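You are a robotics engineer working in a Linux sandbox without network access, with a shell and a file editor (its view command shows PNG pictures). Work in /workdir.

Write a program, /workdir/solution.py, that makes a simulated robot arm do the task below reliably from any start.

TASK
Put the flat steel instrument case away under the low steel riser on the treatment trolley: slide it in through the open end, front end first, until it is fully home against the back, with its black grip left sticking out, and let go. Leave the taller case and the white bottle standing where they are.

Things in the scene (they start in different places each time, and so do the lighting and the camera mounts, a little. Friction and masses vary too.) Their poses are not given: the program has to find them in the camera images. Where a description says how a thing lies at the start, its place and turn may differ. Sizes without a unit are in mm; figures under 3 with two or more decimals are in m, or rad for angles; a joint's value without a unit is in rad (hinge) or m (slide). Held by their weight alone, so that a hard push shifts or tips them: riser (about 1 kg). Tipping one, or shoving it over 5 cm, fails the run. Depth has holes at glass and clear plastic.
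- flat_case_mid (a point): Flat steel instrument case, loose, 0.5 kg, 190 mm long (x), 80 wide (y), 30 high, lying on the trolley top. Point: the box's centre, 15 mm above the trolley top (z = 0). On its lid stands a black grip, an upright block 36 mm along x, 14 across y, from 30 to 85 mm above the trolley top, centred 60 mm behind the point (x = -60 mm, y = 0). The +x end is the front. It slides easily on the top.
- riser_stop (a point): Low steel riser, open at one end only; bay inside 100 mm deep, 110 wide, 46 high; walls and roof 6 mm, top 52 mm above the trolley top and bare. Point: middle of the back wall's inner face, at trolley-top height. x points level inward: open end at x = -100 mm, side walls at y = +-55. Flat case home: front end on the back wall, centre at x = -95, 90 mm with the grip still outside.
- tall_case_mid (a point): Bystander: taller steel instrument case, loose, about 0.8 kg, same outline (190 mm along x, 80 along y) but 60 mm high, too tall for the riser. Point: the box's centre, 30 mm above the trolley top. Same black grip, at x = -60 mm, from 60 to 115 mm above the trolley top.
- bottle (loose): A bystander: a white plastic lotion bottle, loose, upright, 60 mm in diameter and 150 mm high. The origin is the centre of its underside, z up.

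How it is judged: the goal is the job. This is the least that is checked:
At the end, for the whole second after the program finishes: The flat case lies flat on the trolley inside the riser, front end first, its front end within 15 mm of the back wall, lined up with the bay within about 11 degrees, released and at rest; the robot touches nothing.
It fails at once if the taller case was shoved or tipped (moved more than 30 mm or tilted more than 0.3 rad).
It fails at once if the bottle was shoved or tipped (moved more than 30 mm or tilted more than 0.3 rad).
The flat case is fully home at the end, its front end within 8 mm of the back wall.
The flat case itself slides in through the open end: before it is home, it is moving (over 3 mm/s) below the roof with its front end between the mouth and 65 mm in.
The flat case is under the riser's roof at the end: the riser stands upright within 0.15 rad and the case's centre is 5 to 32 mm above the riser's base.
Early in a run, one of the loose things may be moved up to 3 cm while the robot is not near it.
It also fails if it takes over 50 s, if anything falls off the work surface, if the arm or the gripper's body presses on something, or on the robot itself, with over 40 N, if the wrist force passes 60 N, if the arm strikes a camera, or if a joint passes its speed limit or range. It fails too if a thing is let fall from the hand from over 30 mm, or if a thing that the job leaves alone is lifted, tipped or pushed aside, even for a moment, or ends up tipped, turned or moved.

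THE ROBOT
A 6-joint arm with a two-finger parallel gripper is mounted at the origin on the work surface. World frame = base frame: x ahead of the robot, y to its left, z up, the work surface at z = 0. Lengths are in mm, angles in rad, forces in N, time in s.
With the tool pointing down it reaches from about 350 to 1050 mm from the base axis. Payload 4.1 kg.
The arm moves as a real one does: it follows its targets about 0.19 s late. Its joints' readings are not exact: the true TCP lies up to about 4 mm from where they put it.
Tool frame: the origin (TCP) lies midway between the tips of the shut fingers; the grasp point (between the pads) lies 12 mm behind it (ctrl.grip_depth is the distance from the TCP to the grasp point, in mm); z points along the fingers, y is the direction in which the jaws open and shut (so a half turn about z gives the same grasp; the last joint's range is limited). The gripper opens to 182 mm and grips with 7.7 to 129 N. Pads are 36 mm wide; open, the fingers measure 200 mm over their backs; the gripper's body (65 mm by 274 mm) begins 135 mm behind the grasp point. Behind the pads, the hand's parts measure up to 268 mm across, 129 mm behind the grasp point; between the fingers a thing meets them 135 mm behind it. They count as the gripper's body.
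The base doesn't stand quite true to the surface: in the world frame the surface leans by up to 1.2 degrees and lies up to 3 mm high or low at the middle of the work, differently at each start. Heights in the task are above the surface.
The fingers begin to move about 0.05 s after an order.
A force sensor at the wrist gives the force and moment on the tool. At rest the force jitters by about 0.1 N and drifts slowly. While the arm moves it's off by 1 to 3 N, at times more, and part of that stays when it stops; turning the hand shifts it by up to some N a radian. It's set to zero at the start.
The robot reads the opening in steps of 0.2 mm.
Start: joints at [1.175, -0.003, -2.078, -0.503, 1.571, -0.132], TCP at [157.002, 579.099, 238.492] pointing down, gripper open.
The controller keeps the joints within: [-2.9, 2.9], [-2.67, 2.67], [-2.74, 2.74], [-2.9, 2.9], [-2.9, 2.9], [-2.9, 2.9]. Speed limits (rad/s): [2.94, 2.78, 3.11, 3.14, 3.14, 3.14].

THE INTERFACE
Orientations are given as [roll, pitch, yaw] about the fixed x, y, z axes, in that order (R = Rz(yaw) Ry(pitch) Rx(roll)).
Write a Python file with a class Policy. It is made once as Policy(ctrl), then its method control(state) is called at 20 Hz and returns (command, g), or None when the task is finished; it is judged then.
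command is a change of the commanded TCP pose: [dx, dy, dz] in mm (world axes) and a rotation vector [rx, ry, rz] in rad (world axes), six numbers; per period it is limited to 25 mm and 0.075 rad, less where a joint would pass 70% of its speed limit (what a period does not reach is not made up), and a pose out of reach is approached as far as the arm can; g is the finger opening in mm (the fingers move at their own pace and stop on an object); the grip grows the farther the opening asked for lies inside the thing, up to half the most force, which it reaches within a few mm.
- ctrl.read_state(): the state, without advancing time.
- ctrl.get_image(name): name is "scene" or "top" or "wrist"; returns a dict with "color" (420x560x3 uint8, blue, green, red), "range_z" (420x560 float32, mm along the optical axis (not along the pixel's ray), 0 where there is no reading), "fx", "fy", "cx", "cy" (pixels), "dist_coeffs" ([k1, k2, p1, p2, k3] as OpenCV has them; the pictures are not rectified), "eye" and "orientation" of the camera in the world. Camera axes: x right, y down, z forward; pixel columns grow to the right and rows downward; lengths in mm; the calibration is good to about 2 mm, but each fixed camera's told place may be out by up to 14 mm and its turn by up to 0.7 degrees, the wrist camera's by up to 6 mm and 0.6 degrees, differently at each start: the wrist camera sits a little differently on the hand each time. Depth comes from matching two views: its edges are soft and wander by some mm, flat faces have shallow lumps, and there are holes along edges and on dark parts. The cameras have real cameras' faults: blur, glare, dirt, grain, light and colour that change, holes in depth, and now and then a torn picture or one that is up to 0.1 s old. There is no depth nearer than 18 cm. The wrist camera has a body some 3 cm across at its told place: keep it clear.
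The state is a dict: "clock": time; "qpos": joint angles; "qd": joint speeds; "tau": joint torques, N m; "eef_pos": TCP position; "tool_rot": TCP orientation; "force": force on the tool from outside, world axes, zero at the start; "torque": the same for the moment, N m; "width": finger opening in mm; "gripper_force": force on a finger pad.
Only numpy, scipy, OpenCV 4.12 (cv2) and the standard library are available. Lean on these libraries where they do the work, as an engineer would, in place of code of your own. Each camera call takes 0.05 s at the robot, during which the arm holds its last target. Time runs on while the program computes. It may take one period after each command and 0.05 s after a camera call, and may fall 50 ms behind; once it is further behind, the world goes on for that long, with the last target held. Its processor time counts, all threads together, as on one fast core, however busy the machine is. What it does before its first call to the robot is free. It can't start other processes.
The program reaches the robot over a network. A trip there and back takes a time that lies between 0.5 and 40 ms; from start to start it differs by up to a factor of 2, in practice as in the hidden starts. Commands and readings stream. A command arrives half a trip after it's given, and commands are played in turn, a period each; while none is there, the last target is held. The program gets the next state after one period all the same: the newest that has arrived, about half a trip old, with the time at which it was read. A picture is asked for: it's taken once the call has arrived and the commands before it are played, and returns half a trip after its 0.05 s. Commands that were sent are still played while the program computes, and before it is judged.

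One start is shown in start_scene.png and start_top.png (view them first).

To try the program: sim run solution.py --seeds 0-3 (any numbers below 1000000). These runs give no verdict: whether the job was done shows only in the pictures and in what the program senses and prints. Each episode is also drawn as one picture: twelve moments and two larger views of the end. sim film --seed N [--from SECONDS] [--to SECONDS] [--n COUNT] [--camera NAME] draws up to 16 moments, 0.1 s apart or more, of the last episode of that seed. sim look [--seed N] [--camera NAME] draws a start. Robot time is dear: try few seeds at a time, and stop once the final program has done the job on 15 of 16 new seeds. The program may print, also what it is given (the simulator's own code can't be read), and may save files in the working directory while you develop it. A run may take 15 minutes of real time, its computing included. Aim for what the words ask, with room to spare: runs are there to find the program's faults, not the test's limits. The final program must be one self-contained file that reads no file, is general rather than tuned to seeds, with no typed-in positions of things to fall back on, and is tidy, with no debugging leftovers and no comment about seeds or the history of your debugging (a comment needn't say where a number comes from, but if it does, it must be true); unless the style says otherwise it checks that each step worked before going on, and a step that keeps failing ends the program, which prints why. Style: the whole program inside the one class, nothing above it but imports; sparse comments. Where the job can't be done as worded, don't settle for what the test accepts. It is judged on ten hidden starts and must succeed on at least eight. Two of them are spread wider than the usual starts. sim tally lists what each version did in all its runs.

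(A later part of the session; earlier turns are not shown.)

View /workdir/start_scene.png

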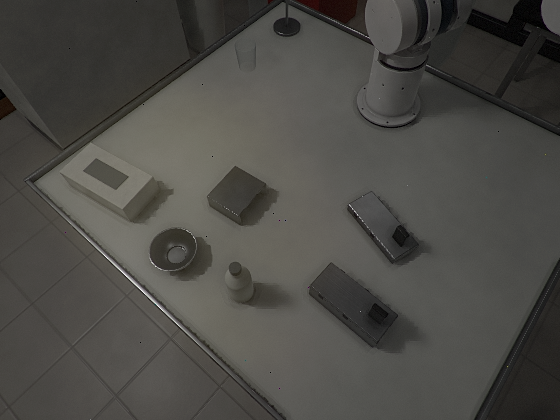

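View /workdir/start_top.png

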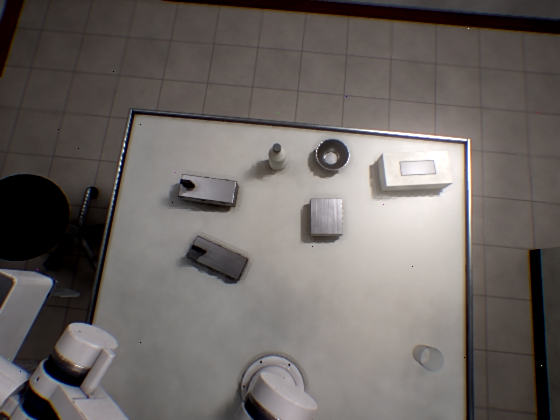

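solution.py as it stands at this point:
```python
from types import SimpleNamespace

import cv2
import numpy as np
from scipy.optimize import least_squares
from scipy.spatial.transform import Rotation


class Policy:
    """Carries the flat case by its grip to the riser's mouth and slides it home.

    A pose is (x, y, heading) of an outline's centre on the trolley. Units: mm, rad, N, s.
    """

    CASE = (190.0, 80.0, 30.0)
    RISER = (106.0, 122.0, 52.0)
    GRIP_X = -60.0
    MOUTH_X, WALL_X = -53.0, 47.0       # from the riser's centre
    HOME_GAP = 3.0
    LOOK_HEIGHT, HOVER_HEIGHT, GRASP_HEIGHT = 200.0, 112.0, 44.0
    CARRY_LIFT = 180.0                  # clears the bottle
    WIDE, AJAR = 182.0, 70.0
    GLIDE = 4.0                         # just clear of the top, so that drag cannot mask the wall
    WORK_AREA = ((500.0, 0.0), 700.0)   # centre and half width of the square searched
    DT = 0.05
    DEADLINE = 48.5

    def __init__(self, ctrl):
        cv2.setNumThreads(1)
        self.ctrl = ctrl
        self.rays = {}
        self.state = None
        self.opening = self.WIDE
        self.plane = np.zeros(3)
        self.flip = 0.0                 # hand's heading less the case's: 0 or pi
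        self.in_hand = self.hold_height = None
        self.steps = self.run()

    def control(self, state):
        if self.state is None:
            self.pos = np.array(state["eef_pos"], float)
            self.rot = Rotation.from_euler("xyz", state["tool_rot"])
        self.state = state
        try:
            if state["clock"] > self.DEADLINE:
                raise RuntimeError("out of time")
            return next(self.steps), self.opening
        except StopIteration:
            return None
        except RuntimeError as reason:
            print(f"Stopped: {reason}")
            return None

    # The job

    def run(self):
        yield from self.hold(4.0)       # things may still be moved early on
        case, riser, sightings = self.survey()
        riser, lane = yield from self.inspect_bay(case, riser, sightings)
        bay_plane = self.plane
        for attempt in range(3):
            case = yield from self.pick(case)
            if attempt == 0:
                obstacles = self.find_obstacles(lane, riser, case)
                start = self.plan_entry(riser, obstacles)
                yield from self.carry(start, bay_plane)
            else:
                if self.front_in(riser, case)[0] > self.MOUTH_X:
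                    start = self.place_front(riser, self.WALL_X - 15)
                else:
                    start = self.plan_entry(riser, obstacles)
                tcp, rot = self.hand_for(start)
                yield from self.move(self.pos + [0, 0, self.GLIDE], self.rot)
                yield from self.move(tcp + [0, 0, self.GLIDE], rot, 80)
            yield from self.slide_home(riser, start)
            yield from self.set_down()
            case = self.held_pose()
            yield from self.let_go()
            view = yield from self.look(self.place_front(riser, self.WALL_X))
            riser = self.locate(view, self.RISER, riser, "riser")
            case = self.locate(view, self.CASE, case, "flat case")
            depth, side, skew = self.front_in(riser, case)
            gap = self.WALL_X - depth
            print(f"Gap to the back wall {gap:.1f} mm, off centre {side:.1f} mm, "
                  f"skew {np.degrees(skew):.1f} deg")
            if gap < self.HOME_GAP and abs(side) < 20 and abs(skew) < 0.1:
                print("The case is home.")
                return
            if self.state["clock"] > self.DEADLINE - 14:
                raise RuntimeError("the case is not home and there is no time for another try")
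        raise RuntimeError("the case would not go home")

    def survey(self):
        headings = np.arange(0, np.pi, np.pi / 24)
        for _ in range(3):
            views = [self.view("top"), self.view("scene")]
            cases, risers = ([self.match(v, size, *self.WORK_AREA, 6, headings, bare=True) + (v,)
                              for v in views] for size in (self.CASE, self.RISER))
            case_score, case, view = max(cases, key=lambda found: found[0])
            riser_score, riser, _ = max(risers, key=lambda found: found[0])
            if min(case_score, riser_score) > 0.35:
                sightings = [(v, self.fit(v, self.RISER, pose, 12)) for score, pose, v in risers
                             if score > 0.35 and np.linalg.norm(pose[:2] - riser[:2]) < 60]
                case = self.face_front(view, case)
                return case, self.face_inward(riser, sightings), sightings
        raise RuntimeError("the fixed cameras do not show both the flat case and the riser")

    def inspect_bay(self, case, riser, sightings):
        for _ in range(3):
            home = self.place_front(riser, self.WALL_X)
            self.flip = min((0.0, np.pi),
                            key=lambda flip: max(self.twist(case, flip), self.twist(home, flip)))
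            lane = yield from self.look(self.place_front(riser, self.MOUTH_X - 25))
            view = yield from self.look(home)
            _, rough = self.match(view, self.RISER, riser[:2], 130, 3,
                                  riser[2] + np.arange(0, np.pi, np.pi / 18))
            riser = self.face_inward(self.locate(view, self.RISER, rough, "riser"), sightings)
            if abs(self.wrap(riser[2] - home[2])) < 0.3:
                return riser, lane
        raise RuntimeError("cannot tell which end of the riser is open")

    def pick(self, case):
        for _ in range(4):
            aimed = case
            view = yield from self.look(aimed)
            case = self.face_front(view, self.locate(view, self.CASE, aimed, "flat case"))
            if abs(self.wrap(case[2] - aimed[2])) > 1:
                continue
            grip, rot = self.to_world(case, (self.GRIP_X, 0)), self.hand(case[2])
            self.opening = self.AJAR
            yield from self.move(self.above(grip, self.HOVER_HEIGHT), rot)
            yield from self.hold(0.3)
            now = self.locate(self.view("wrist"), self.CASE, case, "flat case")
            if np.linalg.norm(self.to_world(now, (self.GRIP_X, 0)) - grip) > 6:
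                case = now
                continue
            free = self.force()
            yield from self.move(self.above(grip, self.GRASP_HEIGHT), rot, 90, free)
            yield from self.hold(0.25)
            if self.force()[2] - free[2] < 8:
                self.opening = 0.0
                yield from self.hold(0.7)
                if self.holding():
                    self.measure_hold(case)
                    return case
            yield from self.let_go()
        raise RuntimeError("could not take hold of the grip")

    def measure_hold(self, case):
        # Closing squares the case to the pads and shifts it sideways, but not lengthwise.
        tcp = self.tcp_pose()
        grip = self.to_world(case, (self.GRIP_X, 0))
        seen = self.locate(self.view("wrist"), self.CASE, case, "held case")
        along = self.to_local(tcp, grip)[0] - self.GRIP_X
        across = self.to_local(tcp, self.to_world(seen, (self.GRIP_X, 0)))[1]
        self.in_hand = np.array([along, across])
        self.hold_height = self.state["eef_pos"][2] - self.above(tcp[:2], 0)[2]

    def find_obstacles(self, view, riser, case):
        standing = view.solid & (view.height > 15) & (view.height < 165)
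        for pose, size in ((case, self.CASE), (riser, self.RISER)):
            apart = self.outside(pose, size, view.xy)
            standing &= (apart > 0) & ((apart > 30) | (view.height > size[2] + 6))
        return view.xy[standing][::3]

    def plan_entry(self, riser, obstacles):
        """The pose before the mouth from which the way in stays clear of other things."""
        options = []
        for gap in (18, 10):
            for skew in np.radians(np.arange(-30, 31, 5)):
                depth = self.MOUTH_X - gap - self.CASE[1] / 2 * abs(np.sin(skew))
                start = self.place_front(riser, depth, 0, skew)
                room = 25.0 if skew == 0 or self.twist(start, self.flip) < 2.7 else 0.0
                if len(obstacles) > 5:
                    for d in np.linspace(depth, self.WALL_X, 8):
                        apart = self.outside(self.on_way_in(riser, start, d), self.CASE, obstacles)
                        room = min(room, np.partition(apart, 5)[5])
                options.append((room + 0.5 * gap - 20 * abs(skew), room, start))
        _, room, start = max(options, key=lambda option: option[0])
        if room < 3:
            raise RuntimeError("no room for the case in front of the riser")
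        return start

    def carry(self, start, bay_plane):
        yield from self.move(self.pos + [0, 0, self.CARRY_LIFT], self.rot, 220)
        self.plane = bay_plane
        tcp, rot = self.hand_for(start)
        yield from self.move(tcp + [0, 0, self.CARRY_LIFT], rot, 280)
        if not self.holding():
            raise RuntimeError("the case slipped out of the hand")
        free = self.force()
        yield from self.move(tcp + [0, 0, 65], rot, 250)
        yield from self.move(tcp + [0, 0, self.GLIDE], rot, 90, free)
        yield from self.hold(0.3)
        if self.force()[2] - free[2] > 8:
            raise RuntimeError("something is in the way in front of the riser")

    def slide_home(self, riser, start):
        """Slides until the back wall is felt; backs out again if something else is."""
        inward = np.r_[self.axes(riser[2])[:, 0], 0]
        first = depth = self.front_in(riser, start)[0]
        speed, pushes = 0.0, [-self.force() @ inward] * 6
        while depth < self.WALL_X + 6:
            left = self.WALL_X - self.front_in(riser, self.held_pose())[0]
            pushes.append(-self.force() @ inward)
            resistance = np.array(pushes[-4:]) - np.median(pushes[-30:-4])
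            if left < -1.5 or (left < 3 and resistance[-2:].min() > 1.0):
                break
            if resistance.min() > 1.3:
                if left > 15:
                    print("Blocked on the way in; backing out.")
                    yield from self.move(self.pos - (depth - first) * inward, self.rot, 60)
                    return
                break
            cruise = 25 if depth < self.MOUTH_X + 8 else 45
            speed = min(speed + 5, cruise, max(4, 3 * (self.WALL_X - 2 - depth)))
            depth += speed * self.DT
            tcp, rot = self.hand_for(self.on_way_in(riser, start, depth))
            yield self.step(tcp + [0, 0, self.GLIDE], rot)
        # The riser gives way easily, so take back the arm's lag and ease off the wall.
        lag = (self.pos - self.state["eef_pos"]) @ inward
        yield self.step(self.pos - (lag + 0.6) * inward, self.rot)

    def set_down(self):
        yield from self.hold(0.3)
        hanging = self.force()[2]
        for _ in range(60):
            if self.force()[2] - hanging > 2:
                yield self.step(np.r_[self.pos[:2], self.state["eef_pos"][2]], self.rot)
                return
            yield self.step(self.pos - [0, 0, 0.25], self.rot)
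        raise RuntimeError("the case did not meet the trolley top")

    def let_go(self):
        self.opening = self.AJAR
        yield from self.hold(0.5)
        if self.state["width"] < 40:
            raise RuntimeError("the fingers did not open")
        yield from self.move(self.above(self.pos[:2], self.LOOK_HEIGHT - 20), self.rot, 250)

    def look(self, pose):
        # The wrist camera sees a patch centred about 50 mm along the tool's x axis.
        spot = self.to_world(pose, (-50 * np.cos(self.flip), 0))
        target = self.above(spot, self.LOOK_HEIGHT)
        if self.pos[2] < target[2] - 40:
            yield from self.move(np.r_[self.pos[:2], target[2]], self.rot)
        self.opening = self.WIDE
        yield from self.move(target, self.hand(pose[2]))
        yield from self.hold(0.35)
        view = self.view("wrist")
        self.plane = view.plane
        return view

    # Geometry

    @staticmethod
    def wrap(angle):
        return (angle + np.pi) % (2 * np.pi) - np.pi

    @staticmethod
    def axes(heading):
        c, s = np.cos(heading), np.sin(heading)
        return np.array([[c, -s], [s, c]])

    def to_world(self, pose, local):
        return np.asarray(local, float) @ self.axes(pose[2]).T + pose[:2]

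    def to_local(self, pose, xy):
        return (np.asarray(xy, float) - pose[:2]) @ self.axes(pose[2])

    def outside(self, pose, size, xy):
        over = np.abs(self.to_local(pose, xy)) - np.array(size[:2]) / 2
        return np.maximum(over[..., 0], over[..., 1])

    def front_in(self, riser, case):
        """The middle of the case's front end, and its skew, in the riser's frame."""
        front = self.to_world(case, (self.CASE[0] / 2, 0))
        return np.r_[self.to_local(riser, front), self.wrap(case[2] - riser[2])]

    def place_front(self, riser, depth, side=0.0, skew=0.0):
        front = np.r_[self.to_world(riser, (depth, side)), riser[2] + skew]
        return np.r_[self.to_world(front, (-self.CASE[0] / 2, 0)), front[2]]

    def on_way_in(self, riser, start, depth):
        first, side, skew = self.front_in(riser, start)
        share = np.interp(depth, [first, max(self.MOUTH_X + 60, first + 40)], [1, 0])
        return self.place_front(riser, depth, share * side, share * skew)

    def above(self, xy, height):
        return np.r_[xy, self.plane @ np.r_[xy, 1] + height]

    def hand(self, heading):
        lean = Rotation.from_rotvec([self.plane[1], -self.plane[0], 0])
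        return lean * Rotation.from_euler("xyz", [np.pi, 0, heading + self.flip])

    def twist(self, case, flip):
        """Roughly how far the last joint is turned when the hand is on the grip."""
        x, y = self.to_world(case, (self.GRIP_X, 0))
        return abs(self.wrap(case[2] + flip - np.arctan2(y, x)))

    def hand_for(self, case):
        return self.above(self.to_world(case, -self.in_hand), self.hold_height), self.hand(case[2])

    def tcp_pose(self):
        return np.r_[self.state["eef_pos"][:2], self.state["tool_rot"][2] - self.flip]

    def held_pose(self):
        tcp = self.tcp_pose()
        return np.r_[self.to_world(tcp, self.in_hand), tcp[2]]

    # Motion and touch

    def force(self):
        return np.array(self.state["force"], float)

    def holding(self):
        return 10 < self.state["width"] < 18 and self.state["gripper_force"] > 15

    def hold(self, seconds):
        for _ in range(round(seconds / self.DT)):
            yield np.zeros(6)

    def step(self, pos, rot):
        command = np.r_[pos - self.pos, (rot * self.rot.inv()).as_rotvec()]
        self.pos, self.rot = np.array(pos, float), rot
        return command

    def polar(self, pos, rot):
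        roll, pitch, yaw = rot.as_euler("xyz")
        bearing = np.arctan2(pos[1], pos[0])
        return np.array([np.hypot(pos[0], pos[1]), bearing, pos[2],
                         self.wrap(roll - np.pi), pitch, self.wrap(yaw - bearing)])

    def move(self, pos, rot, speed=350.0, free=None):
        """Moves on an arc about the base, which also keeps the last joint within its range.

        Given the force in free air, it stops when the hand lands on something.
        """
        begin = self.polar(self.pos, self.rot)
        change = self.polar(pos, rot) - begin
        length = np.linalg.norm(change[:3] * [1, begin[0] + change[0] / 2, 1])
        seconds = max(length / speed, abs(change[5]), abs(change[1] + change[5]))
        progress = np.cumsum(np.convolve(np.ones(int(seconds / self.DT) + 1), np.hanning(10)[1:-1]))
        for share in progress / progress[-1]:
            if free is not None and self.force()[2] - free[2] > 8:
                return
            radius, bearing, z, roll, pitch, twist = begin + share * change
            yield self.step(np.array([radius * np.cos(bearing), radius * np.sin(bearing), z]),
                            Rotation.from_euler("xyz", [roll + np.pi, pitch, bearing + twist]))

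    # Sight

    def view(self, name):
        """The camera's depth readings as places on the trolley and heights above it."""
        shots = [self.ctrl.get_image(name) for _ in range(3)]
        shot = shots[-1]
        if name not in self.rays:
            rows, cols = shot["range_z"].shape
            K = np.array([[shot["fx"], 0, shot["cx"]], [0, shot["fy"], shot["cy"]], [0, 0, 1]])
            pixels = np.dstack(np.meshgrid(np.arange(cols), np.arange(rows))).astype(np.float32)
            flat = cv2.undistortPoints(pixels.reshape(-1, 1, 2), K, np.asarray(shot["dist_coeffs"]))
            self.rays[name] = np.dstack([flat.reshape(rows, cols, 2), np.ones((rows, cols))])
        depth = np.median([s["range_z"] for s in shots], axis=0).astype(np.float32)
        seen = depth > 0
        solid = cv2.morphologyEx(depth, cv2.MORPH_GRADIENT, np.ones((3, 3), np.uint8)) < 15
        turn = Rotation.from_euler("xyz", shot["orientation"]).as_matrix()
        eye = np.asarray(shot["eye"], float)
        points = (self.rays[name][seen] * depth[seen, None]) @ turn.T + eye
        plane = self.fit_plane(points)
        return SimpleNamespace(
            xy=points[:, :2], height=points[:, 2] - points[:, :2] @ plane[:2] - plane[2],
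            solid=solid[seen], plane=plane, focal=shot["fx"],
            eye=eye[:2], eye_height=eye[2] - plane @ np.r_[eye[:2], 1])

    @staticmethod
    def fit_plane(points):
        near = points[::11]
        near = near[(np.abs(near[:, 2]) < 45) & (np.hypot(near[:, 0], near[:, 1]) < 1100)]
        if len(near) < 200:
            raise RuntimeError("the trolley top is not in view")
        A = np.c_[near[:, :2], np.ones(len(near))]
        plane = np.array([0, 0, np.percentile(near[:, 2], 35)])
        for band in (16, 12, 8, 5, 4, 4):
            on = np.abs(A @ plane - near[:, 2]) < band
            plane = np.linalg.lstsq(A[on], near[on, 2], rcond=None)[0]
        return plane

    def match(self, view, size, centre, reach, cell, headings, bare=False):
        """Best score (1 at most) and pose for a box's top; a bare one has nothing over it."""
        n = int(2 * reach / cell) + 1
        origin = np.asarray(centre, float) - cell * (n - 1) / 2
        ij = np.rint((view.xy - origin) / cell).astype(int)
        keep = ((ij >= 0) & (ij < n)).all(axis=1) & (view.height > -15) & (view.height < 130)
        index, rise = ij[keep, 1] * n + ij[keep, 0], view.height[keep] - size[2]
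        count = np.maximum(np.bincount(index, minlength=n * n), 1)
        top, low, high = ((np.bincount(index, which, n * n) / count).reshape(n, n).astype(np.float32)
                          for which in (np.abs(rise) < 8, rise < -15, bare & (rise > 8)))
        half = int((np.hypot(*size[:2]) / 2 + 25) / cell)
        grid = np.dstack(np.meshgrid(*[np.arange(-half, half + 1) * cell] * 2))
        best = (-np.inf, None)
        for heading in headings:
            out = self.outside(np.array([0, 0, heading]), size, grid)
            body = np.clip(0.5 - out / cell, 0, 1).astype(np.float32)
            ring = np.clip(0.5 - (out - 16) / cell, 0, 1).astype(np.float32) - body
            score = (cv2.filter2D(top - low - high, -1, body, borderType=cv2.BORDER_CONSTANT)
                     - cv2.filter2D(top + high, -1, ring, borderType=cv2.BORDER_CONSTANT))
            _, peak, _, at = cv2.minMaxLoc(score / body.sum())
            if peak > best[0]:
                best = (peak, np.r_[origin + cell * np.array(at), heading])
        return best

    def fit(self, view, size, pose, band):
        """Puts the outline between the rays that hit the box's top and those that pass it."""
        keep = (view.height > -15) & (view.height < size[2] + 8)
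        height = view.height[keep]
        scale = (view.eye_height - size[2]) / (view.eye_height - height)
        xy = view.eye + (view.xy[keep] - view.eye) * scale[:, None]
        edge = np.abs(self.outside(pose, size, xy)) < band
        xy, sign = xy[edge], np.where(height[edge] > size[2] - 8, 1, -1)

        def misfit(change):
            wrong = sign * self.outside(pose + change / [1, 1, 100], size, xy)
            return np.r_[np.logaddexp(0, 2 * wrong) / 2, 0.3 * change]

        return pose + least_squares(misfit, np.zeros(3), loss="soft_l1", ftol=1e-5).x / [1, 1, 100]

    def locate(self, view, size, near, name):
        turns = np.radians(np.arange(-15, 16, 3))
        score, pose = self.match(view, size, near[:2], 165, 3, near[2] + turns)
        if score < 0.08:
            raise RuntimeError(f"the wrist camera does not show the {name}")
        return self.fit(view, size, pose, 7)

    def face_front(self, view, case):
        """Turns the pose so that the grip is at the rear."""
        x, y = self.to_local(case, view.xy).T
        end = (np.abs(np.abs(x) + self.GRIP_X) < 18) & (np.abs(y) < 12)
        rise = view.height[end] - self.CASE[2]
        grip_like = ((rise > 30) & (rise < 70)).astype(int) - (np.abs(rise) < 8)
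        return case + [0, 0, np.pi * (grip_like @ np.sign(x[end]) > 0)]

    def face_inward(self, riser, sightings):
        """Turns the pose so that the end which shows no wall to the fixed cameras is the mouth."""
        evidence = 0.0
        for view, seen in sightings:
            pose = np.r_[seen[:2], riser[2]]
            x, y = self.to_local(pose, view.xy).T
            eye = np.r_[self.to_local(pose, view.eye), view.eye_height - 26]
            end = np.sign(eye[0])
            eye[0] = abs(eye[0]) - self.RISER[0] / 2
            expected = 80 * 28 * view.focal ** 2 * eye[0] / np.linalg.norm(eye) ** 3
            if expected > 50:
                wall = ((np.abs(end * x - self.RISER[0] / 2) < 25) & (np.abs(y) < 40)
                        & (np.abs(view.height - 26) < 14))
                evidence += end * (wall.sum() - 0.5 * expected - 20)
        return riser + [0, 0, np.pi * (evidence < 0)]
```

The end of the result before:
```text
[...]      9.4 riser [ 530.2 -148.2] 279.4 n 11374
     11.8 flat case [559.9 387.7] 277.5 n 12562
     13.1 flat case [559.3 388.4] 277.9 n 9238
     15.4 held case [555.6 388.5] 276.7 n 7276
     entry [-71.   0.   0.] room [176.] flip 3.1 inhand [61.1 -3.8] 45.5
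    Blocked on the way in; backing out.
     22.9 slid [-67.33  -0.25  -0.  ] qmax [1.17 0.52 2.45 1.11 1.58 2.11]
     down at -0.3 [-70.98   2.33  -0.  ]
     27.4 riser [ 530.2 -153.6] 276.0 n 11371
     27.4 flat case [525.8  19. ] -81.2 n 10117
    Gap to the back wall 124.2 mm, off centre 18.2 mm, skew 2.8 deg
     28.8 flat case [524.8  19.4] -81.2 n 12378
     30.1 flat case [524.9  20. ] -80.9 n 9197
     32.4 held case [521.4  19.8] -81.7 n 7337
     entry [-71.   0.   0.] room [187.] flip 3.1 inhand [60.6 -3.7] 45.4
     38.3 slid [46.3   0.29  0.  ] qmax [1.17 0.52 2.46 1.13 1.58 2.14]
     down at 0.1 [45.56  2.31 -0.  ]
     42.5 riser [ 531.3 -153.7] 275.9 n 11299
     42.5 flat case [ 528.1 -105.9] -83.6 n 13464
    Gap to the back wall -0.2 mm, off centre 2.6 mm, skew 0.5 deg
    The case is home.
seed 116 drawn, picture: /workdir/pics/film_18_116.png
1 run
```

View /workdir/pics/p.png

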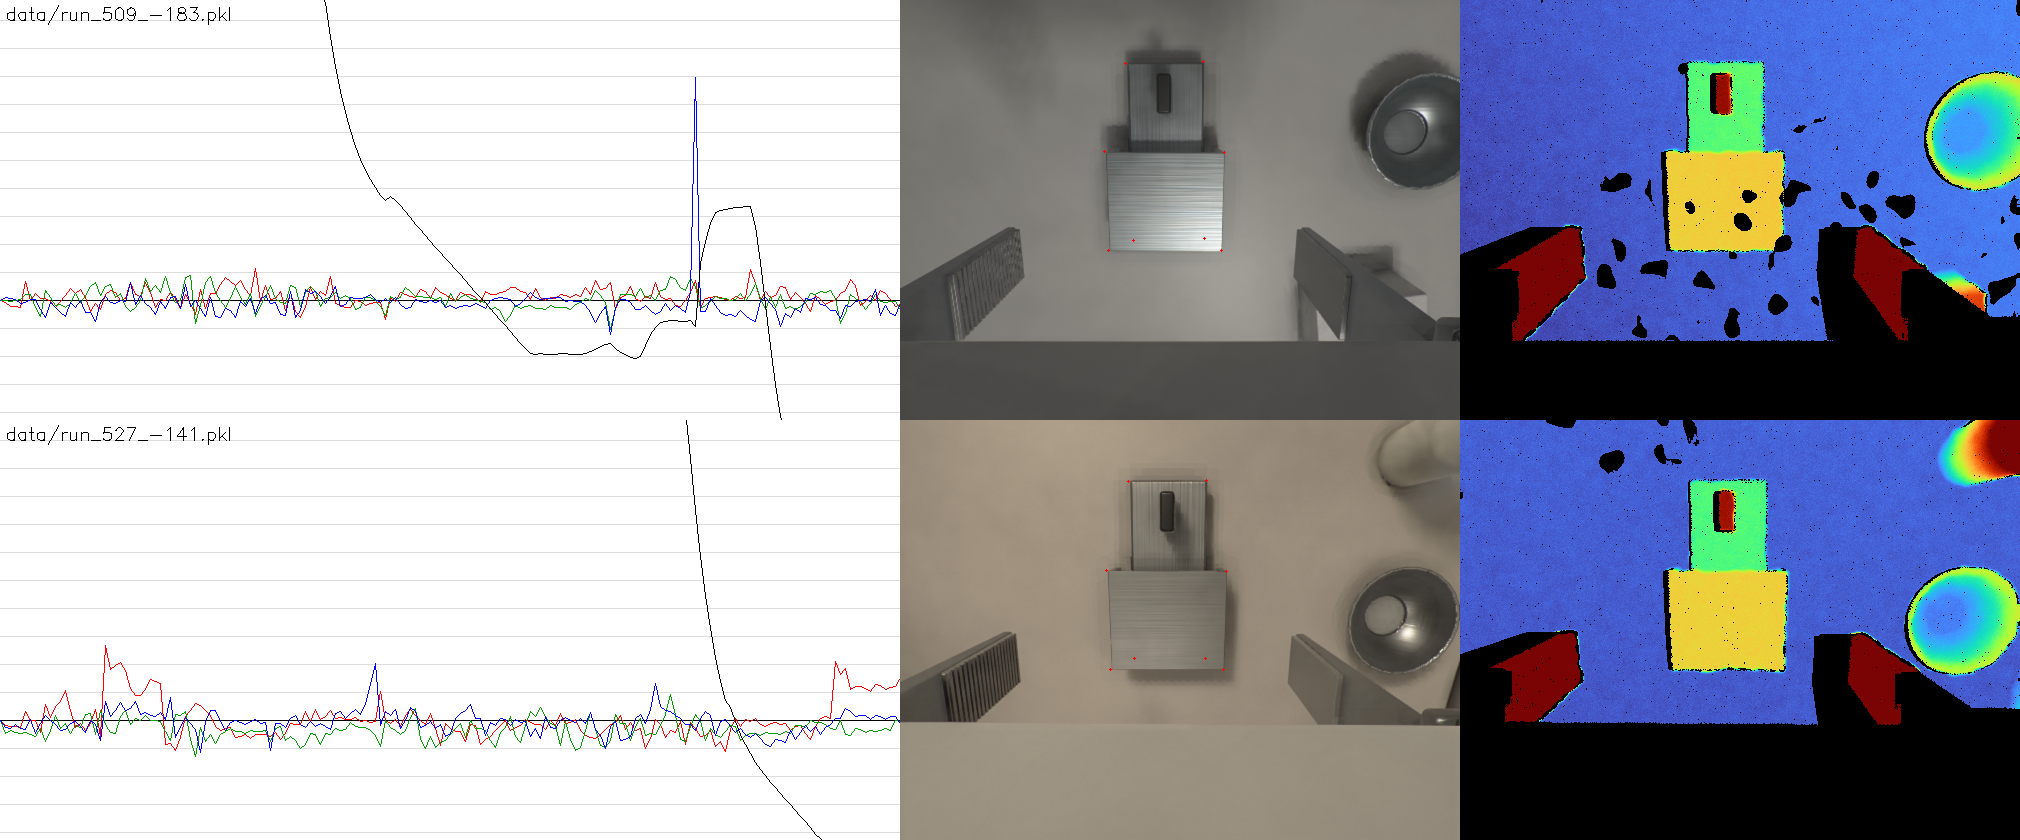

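```bash
cd /workdir; python3 - <<'E'
s=open('solution.py').read()
s=s.replace('''            riser = self.locate(view, self.RISER, riser, "riser")
''','''            before, riser = riser, self.locate(view, self.RISER, riser, "riser")
            shift = np.linalg.norm(riser[:2] - before[:2])
''').replace('''skew {np.degrees(skew):.1f} deg")''','''skew {np.degrees(skew):.1f} deg; riser shifted {shift:.1f} mm")''')
open('solution.py','w').write(s)
E
sed -n 1,260p solution.py; sim run solution.py --seeds 5000-5007
```

```text
from types import SimpleNamespace

import cv2
import numpy as np
from scipy.optimize import least_squares
from scipy.spatial.transform import Rotation


class Policy:
    """Carries the flat case by its grip to the riser's mouth and slides it home.

    A pose is (x, y, heading) of an outline's centre on the trolley. Units: mm, rad, N, s.
    """

    CASE = (190.0, 80.0, 30.0)
    RISER = (106.0, 122.0, 52.0)
    GRIP_X = -60.0
    MOUTH_X, WALL_X = -53.0, 47.0       # from the riser's centre
    HOME_GAP = 3.0
    LOOK_HEIGHT, HOVER_HEIGHT, GRASP_HEIGHT = 200.0, 112.0, 44.0
    CARRY_LIFT = 180.0                  # clears the bottle
    WIDE, AJAR = 182.0, 70.0
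    GLIDE = 4.0                         # just clear of the top, so that drag cannot mask the wall
    WORK_AREA = ((500.0, 0.0), 700.0)   # centre and half width of the square searched
    DT = 0.05
    DEADLINE = 48.5

    def __init__(self, ctrl):
        cv2.setNumThreads(1)
        self.ctrl = ctrl
        self.rays = {}
        self.state = None
        self.opening = self.WIDE
        self.plane = np.zeros(3)
        self.flip = 0.0                 # hand's heading less the case's: 0 or pi
        self.in_hand = self.hold_height = None
        self.steps = self.run()

    def control(self, state):
        if self.state is None:
            self.pos = np.array(state["eef_pos"], float)
            self.rot = Rotation.from_euler("xyz", state["tool_rot"])
        self.state = state
        try:
            if state["clock"] > self.DEADLINE:
                raise RuntimeError("out of time")
            return next(self.steps), self.opening
        except StopIteration:
            return None
        except RuntimeError as reason:
            print(f"Stopped: {reason}")
            return None

    # The job

    def run(self):
        yield from self.hold(4.0)       # things may still be moved early on
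        case, riser, sightings = self.survey()
        riser, lane = yield from self.inspect_bay(case, riser, sightings)
        bay_plane = self.plane
        for attempt in range(3):
            case = yield from self.pick(case)
            if attempt == 0:
                obstacles = self.find_obstacles(lane, riser, case)
                start = self.plan_entry(riser, obstacles)
                yield from self.carry(start, bay_plane)
            else:
                if self.front_in(riser, case)[0] > self.MOUTH_X:
                    start = self.place_front(riser, self.WALL_X - 15)
                else:
                    start = self.plan_entry(riser, obstacles)
                tcp, rot = self.hand_for(start)
                yield from self.move(self.pos + [0, 0, self.GLIDE], self.rot)
                yield from self.move(tcp + [0, 0, self.GLIDE], rot, 80)
            yield from self.slide_home(riser, start)
            yield from self.set_down()
            case = self.held_pose()
            yield from self.let_go()
            view = yield from self.look(self.place_front(riser, self.WALL_X))
            before, riser = riser, self.locate(view, self.RISER, riser, "riser")
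            shift = np.linalg.norm(riser[:2] - before[:2])
            case = self.locate(view, self.CASE, case, "flat case")
            depth, side, skew = self.front_in(riser, case)
            gap = self.WALL_X - depth
            print(f"Gap to the back wall {gap:.1f} mm, off centre {side:.1f} mm, "
                  f"skew {np.degrees(skew):.1f} deg; riser shifted {shift:.1f} mm")
            if gap < self.HOME_GAP and abs(side) < 20 and abs(skew) < 0.1:
                print("The case is home.")
                return
            if self.state["clock"] > self.DEADLINE - 14:
                raise RuntimeError("the case is not home and there is no time for another try")
        raise RuntimeError("the case would not go home")

    def survey(self):
        headings = np.arange(0, np.pi, np.pi / 24)
        for _ in range(3):
            views = [self.view("top"), self.view("scene")]
            cases, risers = ([self.match(v, size, *self.WORK_AREA, 6, headings, bare=True) + (v,)
                              for v in views] for size in (self.CASE, self.RISER))
            case_score, case, view = max(cases, key=lambda found: found[0])
            riser_score, riser, _ = max(risers, key=lambda found: found[0])
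            if min(case_score, riser_score) > 0.35:
                sightings = [(v, self.fit(v, self.RISER, pose, 12)) for score, pose, v in risers
                             if score > 0.35 and np.linalg.norm(pose[:2] - riser[:2]) < 60]
                case = self.face_front(view, case)
                return case, self.face_inward(riser, sightings), sightings
        raise RuntimeError("the fixed cameras do not show both the flat case and the riser")

    def inspect_bay(self, case, riser, sightings):
        for _ in range(3):
            home = self.place_front(riser, self.WALL_X)
            self.flip = min((0.0, np.pi),
                            key=lambda flip: max(self.twist(case, flip), self.twist(home, flip)))
            lane = yield from self.look(self.place_front(riser, self.MOUTH_X - 25))
            view = yield from self.look(home)
            _, rough = self.match(view, self.RISER, riser[:2], 130, 3,
                                  riser[2] + np.arange(0, np.pi, np.pi / 18))
            riser = self.face_inward(self.locate(view, self.RISER, rough, "riser"), sightings)
            if abs(self.wrap(riser[2] - home[2])) < 0.3:
                return riser, lane
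        raise RuntimeError("cannot tell which end of the riser is open")

    def pick(self, case):
        for _ in range(4):
            aimed = case
            view = yield from self.look(aimed)
            case = self.face_front(view, self.locate(view, self.CASE, aimed, "flat case"))
            if abs(self.wrap(case[2] - aimed[2])) > 1:
                continue
            grip, rot = self.to_world(case, (self.GRIP_X, 0)), self.hand(case[2])
            self.opening = self.AJAR
            yield from self.move(self.above(grip, self.HOVER_HEIGHT), rot)
            yield from self.hold(0.3)
            now = self.locate(self.view("wrist"), self.CASE, case, "flat case")
            if np.linalg.norm(self.to_world(now, (self.GRIP_X, 0)) - grip) > 6:
                case = now
                continue
            free = self.force()
            yield from self.move(self.above(grip, self.GRASP_HEIGHT), rot, 90, free)
            yield from self.hold(0.25)
            if self.force()[2] - free[2] < 8:
                self.opening = 0.0
                yield from self.hold(0.7)
                if self.holding():
                    self.measure_hold(case)
                    return case
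            yield from self.let_go()
        raise RuntimeError("could not take hold of the grip")

    def measure_hold(self, case):
        # Closing squares the case to the pads and shifts it sideways, but not lengthwise.
        tcp = self.tcp_pose()
        grip = self.to_world(case, (self.GRIP_X, 0))
        seen = self.locate(self.view("wrist"), self.CASE, case, "held case")
        along = self.to_local(tcp, grip)[0] - self.GRIP_X
        across = self.to_local(tcp, self.to_world(seen, (self.GRIP_X, 0)))[1]
        self.in_hand = np.array([along, across])
        self.hold_height = self.state["eef_pos"][2] - self.above(tcp[:2], 0)[2]

    def find_obstacles(self, view, riser, case):
        standing = view.solid & (view.height > 15) & (view.height < 165)
        for pose, size in ((case, self.CASE), (riser, self.RISER)):
            apart = self.outside(pose, size, view.xy)
            standing &= (apart > 0) & ((apart > 30) | (view.height > size[2] + 6))
        return view.xy[standing][::3]

    def plan_entry(self, riser, obstacles):
        """The pose before the mouth from which the way in stays clear of other things."""
        options = []
        for gap in (18, 10):
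            for skew in np.radians(np.arange(-30, 31, 5)):
                depth = self.MOUTH_X - gap - self.CASE[1] / 2 * abs(np.sin(skew))
                start = self.place_front(riser, depth, 0, skew)
                room = 25.0 if skew == 0 or self.twist(start, self.flip) < 2.7 else 0.0
                if len(obstacles) > 5:
                    for d in np.linspace(depth, self.WALL_X, 8):
                        apart = self.outside(self.on_way_in(riser, start, d), self.CASE, obstacles)
                        room = min(room, np.partition(apart, 5)[5])
                options.append((room + 0.5 * gap - 20 * abs(skew), room, start))
        _, room, start = max(options, key=lambda option: option[0])
        if room < 3:
            raise RuntimeError("no room for the case in front of the riser")
        return start

    def carry(self, start, bay_plane):
        yield from self.move(self.pos + [0, 0, self.CARRY_LIFT], self.rot, 220)
        self.plane = bay_plane
        tcp, rot = self.hand_for(start)
        yield from self.move(tcp + [0, 0, self.CARRY_LIFT], rot, 280)
        if not self.holding():
            raise RuntimeError("the case slipped out of the hand")
        free = self.force()
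        yield from self.move(tcp + [0, 0, 65], rot, 250)
        yield from self.move(tcp + [0, 0, self.GLIDE], rot, 90, free)
        yield from self.hold(0.3)
        if self.force()[2] - free[2] > 8:
            raise RuntimeError("something is in the way in front of the riser")

    def slide_home(self, riser, start):
        """Slides until the back wall is felt; backs out again if something else is."""
        inward = np.r_[self.axes(riser[2])[:, 0], 0]
        first = depth = self.front_in(riser, start)[0]
        speed, pushes = 0.0, [-self.force() @ inward] * 6
        while depth < self.WALL_X + 6:
            left = self.WALL_X - self.front_in(riser, self.held_pose())[0]
            pushes.append(-self.force() @ inward)
            resistance = np.array(pushes[-4:]) - np.median(pushes[-30:-4])
            if left < -1.5 or (left < 3 and resistance[-2:].min() > 1.0):
                break
            if resistance.min() > 1.3:
                if left > 15:
                    print("Blocked on the way in; backing out.")
                    yield from self.move(self.pos - (depth - first) * inward, self.rot, 60)
                    return
                break
            cruise = 25 if depth < self.MOUTH_X + 8 else 45
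            speed = min(speed + 5, cruise, max(4, 3 * (self.WALL_X - 2 - depth)))
            depth += speed * self.DT
            tcp, rot = self.hand_for(self.on_way_in(riser, start, depth))
            yield self.step(tcp + [0, 0, self.GLIDE], rot)
        # The riser gives way easily, so take back the arm's lag and ease off the wall.
        lag = (self.pos - self.state["eef_pos"]) @ inward
        yield self.step(self.pos - (lag + 0.6) * inward, self.rot)

    def set_down(self):
        yield from self.hold(0.3)
        hanging = self.force()[2]
        for _ in range(60):
            if self.force()[2] - hanging > 2:
                yield self.step(np.r_[self.pos[:2], self.state["eef_pos"][2]], self.rot)
                return
            yield self.step(self.pos - [0, 0, 0.25], self.rot)
        raise RuntimeError("the case did not meet the trolley top")

    def let_go(self):
        self.opening = self.AJAR
        yield from self.hold(0.5)
        if self.state["width"] < 40:
            raise RuntimeError("the fingers did not open")
        yield from self.move(self.above(self.pos[:2], self.LOOK_HEIGHT - 20), self.rot, 250)

    def look(self, pose):
        # The wrist camera sees a patch centred about 50 mm along the tool's x axis.
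        spot = self.to_world(pose, (-50 * np.cos(self.flip), 0))
        target = self.above(spot, self.LOOK_HEIGHT)
        if self.pos[2] < target[2] - 40:
            yield from self.move(np.r_[self.pos[:2], target[2]], self.rot)
        self.opening = self.WIDE
        yield from self.move(target, self.hand(pose[2]))
        yield from self.hold(0.35)
        view = self.view("wrist")
        self.plane = view.plane
        return view

    # Geometry

    @staticmethod
    def wrap(angle):
        return (angle + np.pi) % (2 * np.pi) - np.pi

seed 5000: ran (30.97 s, 0.9 s of it while the program computed)
  peaks (forces smoothed over 0.04 s; joint_speed as a share of its limit): {'wrist_N': 9.07, 'joint_speed': 0.26}
  printed:
    Gap to the back wall 0.3 mm, off centre 1.4 mm, skew 0.7 deg; riser shifted 1.4 mm
    The case is home.
seed 5001: ran (31.47 s, 0.88 s of it while the program computed)
  peaks (forces smoothed over 0.04 s; joint_speed as a share of its limit): {'wrist_N': 9.78, 'joint_speed': 0.36}
  printed:
    Gap to the back wall 1.0 mm, off centre 1.4 mm, skew 0.2 deg; riser shifted 1.4 mm
    The case is home.
seed 5002: ran (31.77 s, 0.86 s of it while the program computed)
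  peaks (forces smoothed over 0.04 s; joint_speed as a share of its limit): {'wrist_N': 15.73, 'joint_speed': 0.32}
  printed:
    Gap to the back wall -0.1 mm, off centre 3.0 mm, skew 0.7 deg; riser shifted 1.3 mm
    The case is home.
seed 5003: ran (31.16 s, 0.9 s of it while the program computed)
  peaks (forces smoothed over 0.04 s; joint_speed as a share of its limit): {'wrist_N': 10.06, 'joint_speed': 0.26}
  printed:
    Gap to the back wall -0.9 mm, off centre 4.0 mm, skew 0.5 deg; riser shifted 0.8 mm
    The case is home.
seed 5004: ran (31.27 s, 0.95 s of it while the program computed)
  peaks (forces smoothed over 0.04 s; joint_speed as a share of its limit): {'wrist_N': 8.28, 'joint_speed': 0.27}
  printed:
    Gap to the back wall -0.6 mm, off centre 1.7 mm, skew 0.9 deg; riser shifted 0.8 mm
    The case is home.
seed 5005: ran (32.42 s, 0.88 s of it while the program computed)
  peaks (forces smoothed over 0.04 s; joint_speed as a share of its limit): {'wrist_N': 7.96, 'joint_speed': 0.23}
  printed:
    Gap to the back wall -1.1 mm, off centre 1.1 mm, skew 0.0 deg; riser shifted 0.6 mm
    The case is home.
seed 5006: ran (31.88 s, 0.96 s of it while the program computed)
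  peaks (forces smoothed over 0.04 s; joint_speed as a share of its limit): {'wrist_N': 13.77, 'joint_speed': 0.23}
  printed:
    Gap to the back wall 0.1 mm, off centre 2.6 mm, skew 0.4 deg; riser shifted 0.5 mm
    The case is home.
seed 5007: ran (32.11 s, 1.26 s of it while the program computed)
  peaks (forces smoothed over 0.04 s; joint_speed as a share of its limit): {'wrist_N': 10.6, 'joint_speed': 0.22}
  printed:
    Gap to the back wall -2.2 mm, off centre 0.8 mm, skew 0.8 deg; riser shifted 1.2 mm
    The case is home.
seed 5000 drawn, picture: /workdir/pics/film_26_5000.png
seed 5001 drawn, picture: /workdir/pics/film_26_5001.png
seed 5002 drawn, picture: /workdir/pics/film_26_5002.png
seed 5003 drawn, picture: /workdir/pics/film_26_5003.png
seed 5004 drawn, picture: /workdir/pics/film_26_5004.png
seed 5005 drawn, picture: /workdir/pics/film_26_5005.png
seed 5006 drawn, picture: /workdir/pics/film_26_5006.png
seed 5007 drawn, picture: /workdir/pics/film_26_5007.png
8 run
```

```bash
cd /workdir; cat > k.py <<'E'
import pickle,glob,numpy as np
from scipy.optimize import least_squares
L=[l[1] for f in glob.glob('data/run_*') for l in pickle.load(open(f,'rb'))['log']]
P=np.array([s['eef_pos'] for s in L]);Q=np.array([s['qpos'] for s in L])
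from scipy.spatial.transform import Rotation as R
Z=R.from_euler('xyz',[s['tool_rot'] for s in L]).as_matrix()[:,:,2]
def m(p,P,Z):
    W=P-p[4]*Z
    return p[0]+p[1]*np.cos(Q[:,2]+p[2]*0) -(W[:,0]**2+W[:,1]**2+(W[:,2]-p[3])**2)
r=least_squares(lambda p:m(p,P,Z)/1e3,[6e5,6e5,0,200,400]);print(r.x,np.abs(r.fun).max())
p=r.x
for z in(44,112,200,230):
    print(z,[np.sqrt(p[0]+p[1]*np.cos(q)-(z+p[4]-p[3])**2).round() for q in(2.5,2.6,2.7,2.74)])
i=np.argmin(Q[:,2]);print(P[i],Q[i])
E
python3 k.py
```

View /workdir/pics/film_26_5002.png

```text
[7.77169052e+05 6.32172029e+05 8.65341597e+05 2.79792578e+02
 3.70321164e+02] 11.746852029217058
44 [np.float64(503.0), np.float64(466.0), np.float64(433.0), np.float64(421.0)]
112 [np.float64(479.0), np.float64(441.0), np.float64(406.0), np.float64(393.0)]
200 [np.float64(432.0), np.float64(389.0), np.float64(348.0), np.float64(333.0)]
230 [np.float64(410.0), np.float64(364.0), np.float64(321.0), np.float64(304.0)]
[455.29803873 -39.03862576  50.48368229] [-0.24851441  0.12902662 -2.60914633 -1.17707932  1.55636893 -1.74641303]
```

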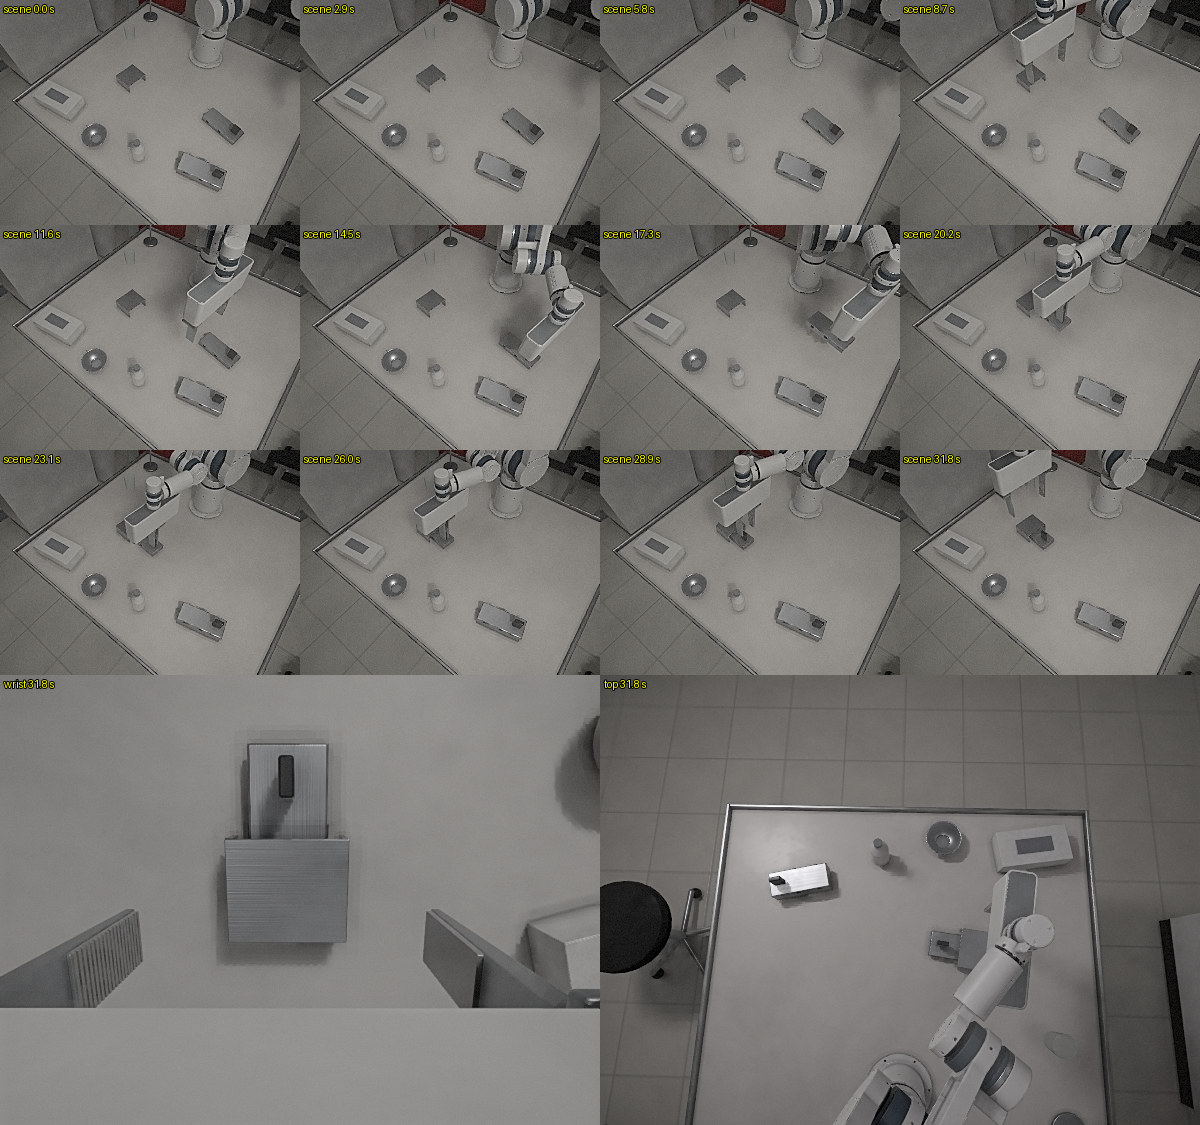

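```bash
cd /workdir; cat > k.py <<'E'
import pickle,glob,numpy as np
from scipy.optimize import least_squares
L=[l[1] for f in glob.glob('data/run_*') for l in pickle.load(open(f,'rb'))['log']][::3]
P=np.array([s['eef_pos'] for s in L]);Q=np.array([s['qpos'] for s in L])
def fk(p,Q):
    a2=Q[:,1];a3=Q[:,1]-Q[:,2];a4=a3+Q[:,3]+np.pi/2*0
    w=p[0]+1j*p[1]+(p[2]+1j*p[3])*np.exp(-1j*a2)+(p[4]+1j*p[5])*np.exp(-1j*a3)+(p[6]+1j*p[7])*np.exp(-1j*(a4-np.pi/2))
    xy=(w.real+1j*(p[8]+p[9]*(Q[:,4]-np.pi/2)))*np.exp(1j*Q[:,0])
    return np.c_[xy.real,xy.imag,w.imag]
print((Q[:,1]-Q[:,2]+Q[:,3])[::400])
r=least_squares(lambda p:(fk(p,Q)-P).ravel(),np.ones(10));p=r.x;print(p.round(1),np.abs(r.fun).max())
for z in(35,44,55,112,200,230):
    o=[]
    for q3 in(2.5,2.6,2.7,2.74):
        q2=np.linspace(-1,1,2000);X=fk(p,np.c_[0*q2,q2,0*q2-q3,np.pi/2-q2-q3,0*q2+np.pi/2]);i=np.argmin(abs(X[:,2]-z));o.append(round(np.hypot(*X[i,:2])))
    print(z,o)
E
python3 k.py
```

```text
[1.57226007 1.57059464 1.57220665 1.56169421]
[-3.000e-01  3.116e+02  0.000e+00  4.483e+02  0.000e+00  4.265e+02
  2.230e+02 -3.155e+02  7.870e+01  3.155e+02] 0.09006331405981882
35 [503, 461, 419, 402]
44 [501, 460, 417, 400]
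55 [499, 457, 414, 396]
112 [480, 434, 385, 364]
200 [417, 348, 280, 277]
230 [379, 283, 280, 277]
```

```bash
cd /workdir; python3 - <<'E'
s=open('solution.py').read()
def rep(a,b):
    global s
    assert s.count(a)==1,a
    s=s.replace(a,b)
def between(a,b,new):
    global s
    i,j=s.index(a),s.index(b);s=s[:i]+new+s[j:]
rep("    DT = 0.05\n","    INNER_REACH = ((44, 112, 200), (405, 370, 300))     # by TCP height, the elbow's least radius\n    WRIST_LENGTH = 315.0\n    DT = 0.05\n")
rep("by TCP height, the elbow's least radius","TCP heights, least radii the elbow allows")
rep('''    def step(self, pos, rot):
''','''    def too_close(self, pos, rot):
        wrist = pos - rot.apply([0, 0, self.WRIST_LENGTH])
        return max(0.0, np.interp(pos[2], *self.INNER_REACH) - np.hypot(wrist[0], wrist[1]))

    def step(self, pos, rot):
        # Too near the base for the elbow: lean the hand out a little, and give way for the rest.
        excess = self.too_close(pos, rot)
        lean = min(excess / self.WRIST_LENGTH, 0.04)
        out = np.r_[pos[:2], 0] / np.hypot(pos[0], pos[1])
        rot = Rotation.from_rotvec(lean * np.cross([0, 0, 1], out)) * rot
        pos = pos + (excess - lean * self.WRIST_LENGTH) * out + [0, 0, 80 * lean]
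''')
between("                room = 25.0 if skew","        _, room, start = max(",'''                if skew and self.twist(start, self.flip) > 2.7:
                    continue
                way = [self.on_way_in(riser, start, d) for d in np.linspace(depth, self.WALL_X, 8)]
                room = 25.0
                if len(obstacles) > 5:
                    room = min(room, *(np.partition(self.outside(pose, self.CASE, obstacles), 5)[5]
                                       for pose in way))
                cramp = np.mean([self.too_close(*self.hand_for(pose)) for pose in way[:4]])
                options.append((room + 0.5 * gap - 20 * abs(skew) - cramp, room, start))
''')
rep("the way in stays clear of other things.","the way in is in reach and clear of other things.")
rep("self.face_inward(riser, sightings), sightings","self.face_inward(riser, case, sightings), sightings")
rep('''            riser = self.face_inward(self.locate(view, self.RISER, rough, "riser"), sightings)
''','''            riser = self.face_inward(self.locate(view, self.RISER, rough, "riser"), case, sightings)
''')
between("    def face_inward","        for view, seen in sightings",'''    def face_inward(self, riser, case, sightings):
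        """Turns the pose so that the end which shows no wall to the fixed cameras is the mouth.

        If they cannot tell, the end towards the case is tried.
        """
        evidence = -15 * np.sign(self.to_local(riser, case[:2])[0])
''')
open('solution.py','w').write(s)
E
cat solution.py > sv.py; cat >> sv.py <<'E'
_B=Policy
class Policy(_B):
    def match(s,*a,**k):
        r=super().match(*a,**k);s.sc.append(round(r[0],2));return r
    def run(s):
        s.sc=[]
        c,r,S=s.survey()
        rad=min(np.linalg.norm(s.to_world(r,(x,0))) for x in np.linspace(-226,-108,9))
        print('R',c[:2],round(np.degrees(s.wrap(c[2]))),r[:2],round(np.degrees(s.wrap(r[2]))),'minrad',round(rad),s.sc)
        return;yield
E
sim run sv.py --seeds 103,105,108,111-115,117,118,122,125,126,128-131,133,135,136,138 | grep -E '^seed.*(ran|stop)|R \[|Stop|Error' | paste - - | sed 's/ran (.*)//'
```

```text
seed 103: 	    R [419. 183.] -97 [ 413. -315.] -83 minrad 394 [0.67, 0.64, 0.77, 0.69]
seed 105: 	    R [569. 177.] -90 [ 515. -201.] -90 minrad 515 [0.64, 0.65, 0.8, 0.71]
seed 108: 	    R [563. 351.] -75 [ 449. -189.] -97 minrad 470 [0.67, 0.65, 0.83, 0.73]
seed 111: 	    R [431. 333.] -52 [ 551. -249.] -90 minrad 551 [0.65, 0.67, 0.76, 0.71]
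seed 112: 	    R [491. 213.] -120 [ 371. -225.] -105 minrad 417 [0.75, 0.67, 0.79, 0.65]
seed 113: 	    R [647. 219.] -120 [ 557. -303.] -90 minrad 562 [0.67, 0.68, 0.72, 0.71]
seed 114: 	    R [437. 153.] -120 [ 527. -165.] -83 minrad 501 [0.7, 0.63, 0.86, 0.76]
seed 115: 	    R [533. 243.] -75 [ 473. -117.] -83 minrad 454 [0.69, 0.62, 0.77, 0.77]
seed 117: 	    R [485. 255.] -105 [ 461. -177.] -90 minrad 461 [0.68, 0.68, 0.8, 0.75]
seed 118: 	    R [623. 255.] -75 [ 467. -159.] -97 minrad 484 [0.64, 0.69, 0.77, 0.72]
seed 122: 	    R [467. 285.] -105 [ 479. -159.] -97 minrad 496 [0.74, 0.68, 0.75, 0.74]
seed 125: 	    R [539. 129.] -105 [ 533. -237.] -97 minrad 559 [0.71, 0.68, 0.77, 0.68]
seed 126: 	    R [395. 357.] -52 [ 557. -237.] -75 minrad 499 [0.72, 0.72, 0.77, 0.72]
seed 128: 	    R [539. 405.] -83 [ 551. -279.] -90 minrad 554 [0.63, 0.64, 0.79, 0.69]
seed 129: 	    R [581. 267.] -75 [ 449. -153.] -83 minrad 425 [0.73, 0.69, 0.76, 0.75]
seed 130: 	    R [515. 237.] -105 [ 395. -249.] -90 minrad 396 [0.65, 0.68, 0.78, 0.68]
seed 131: 	    R [503. 279.] -83 [ 407. -177.] -97 minrad 427 [0.69, 0.6, 0.78, 0.71]
seed 133: 	    R [587. 309.] -67 [ 497. -111.] -90 minrad 497 [0.71, 0.65, 0.81, 0.77]
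seed 135: 	    R [377. 165.] -90 [ 557. -189.] -75 minrad 499 [0.7, 0.65, 0.83, 0.75]
seed 136: 	    R [617. 351.] -90 [ 443. -207.] -97 minrad 466 [0.68, 0.68, 0.8, 0.69]
seed 138: 	    R [593. 171.] -90 [485. -87.] -75 minrad 446 [0.65, 0.7, 0.74, 0.75]
```

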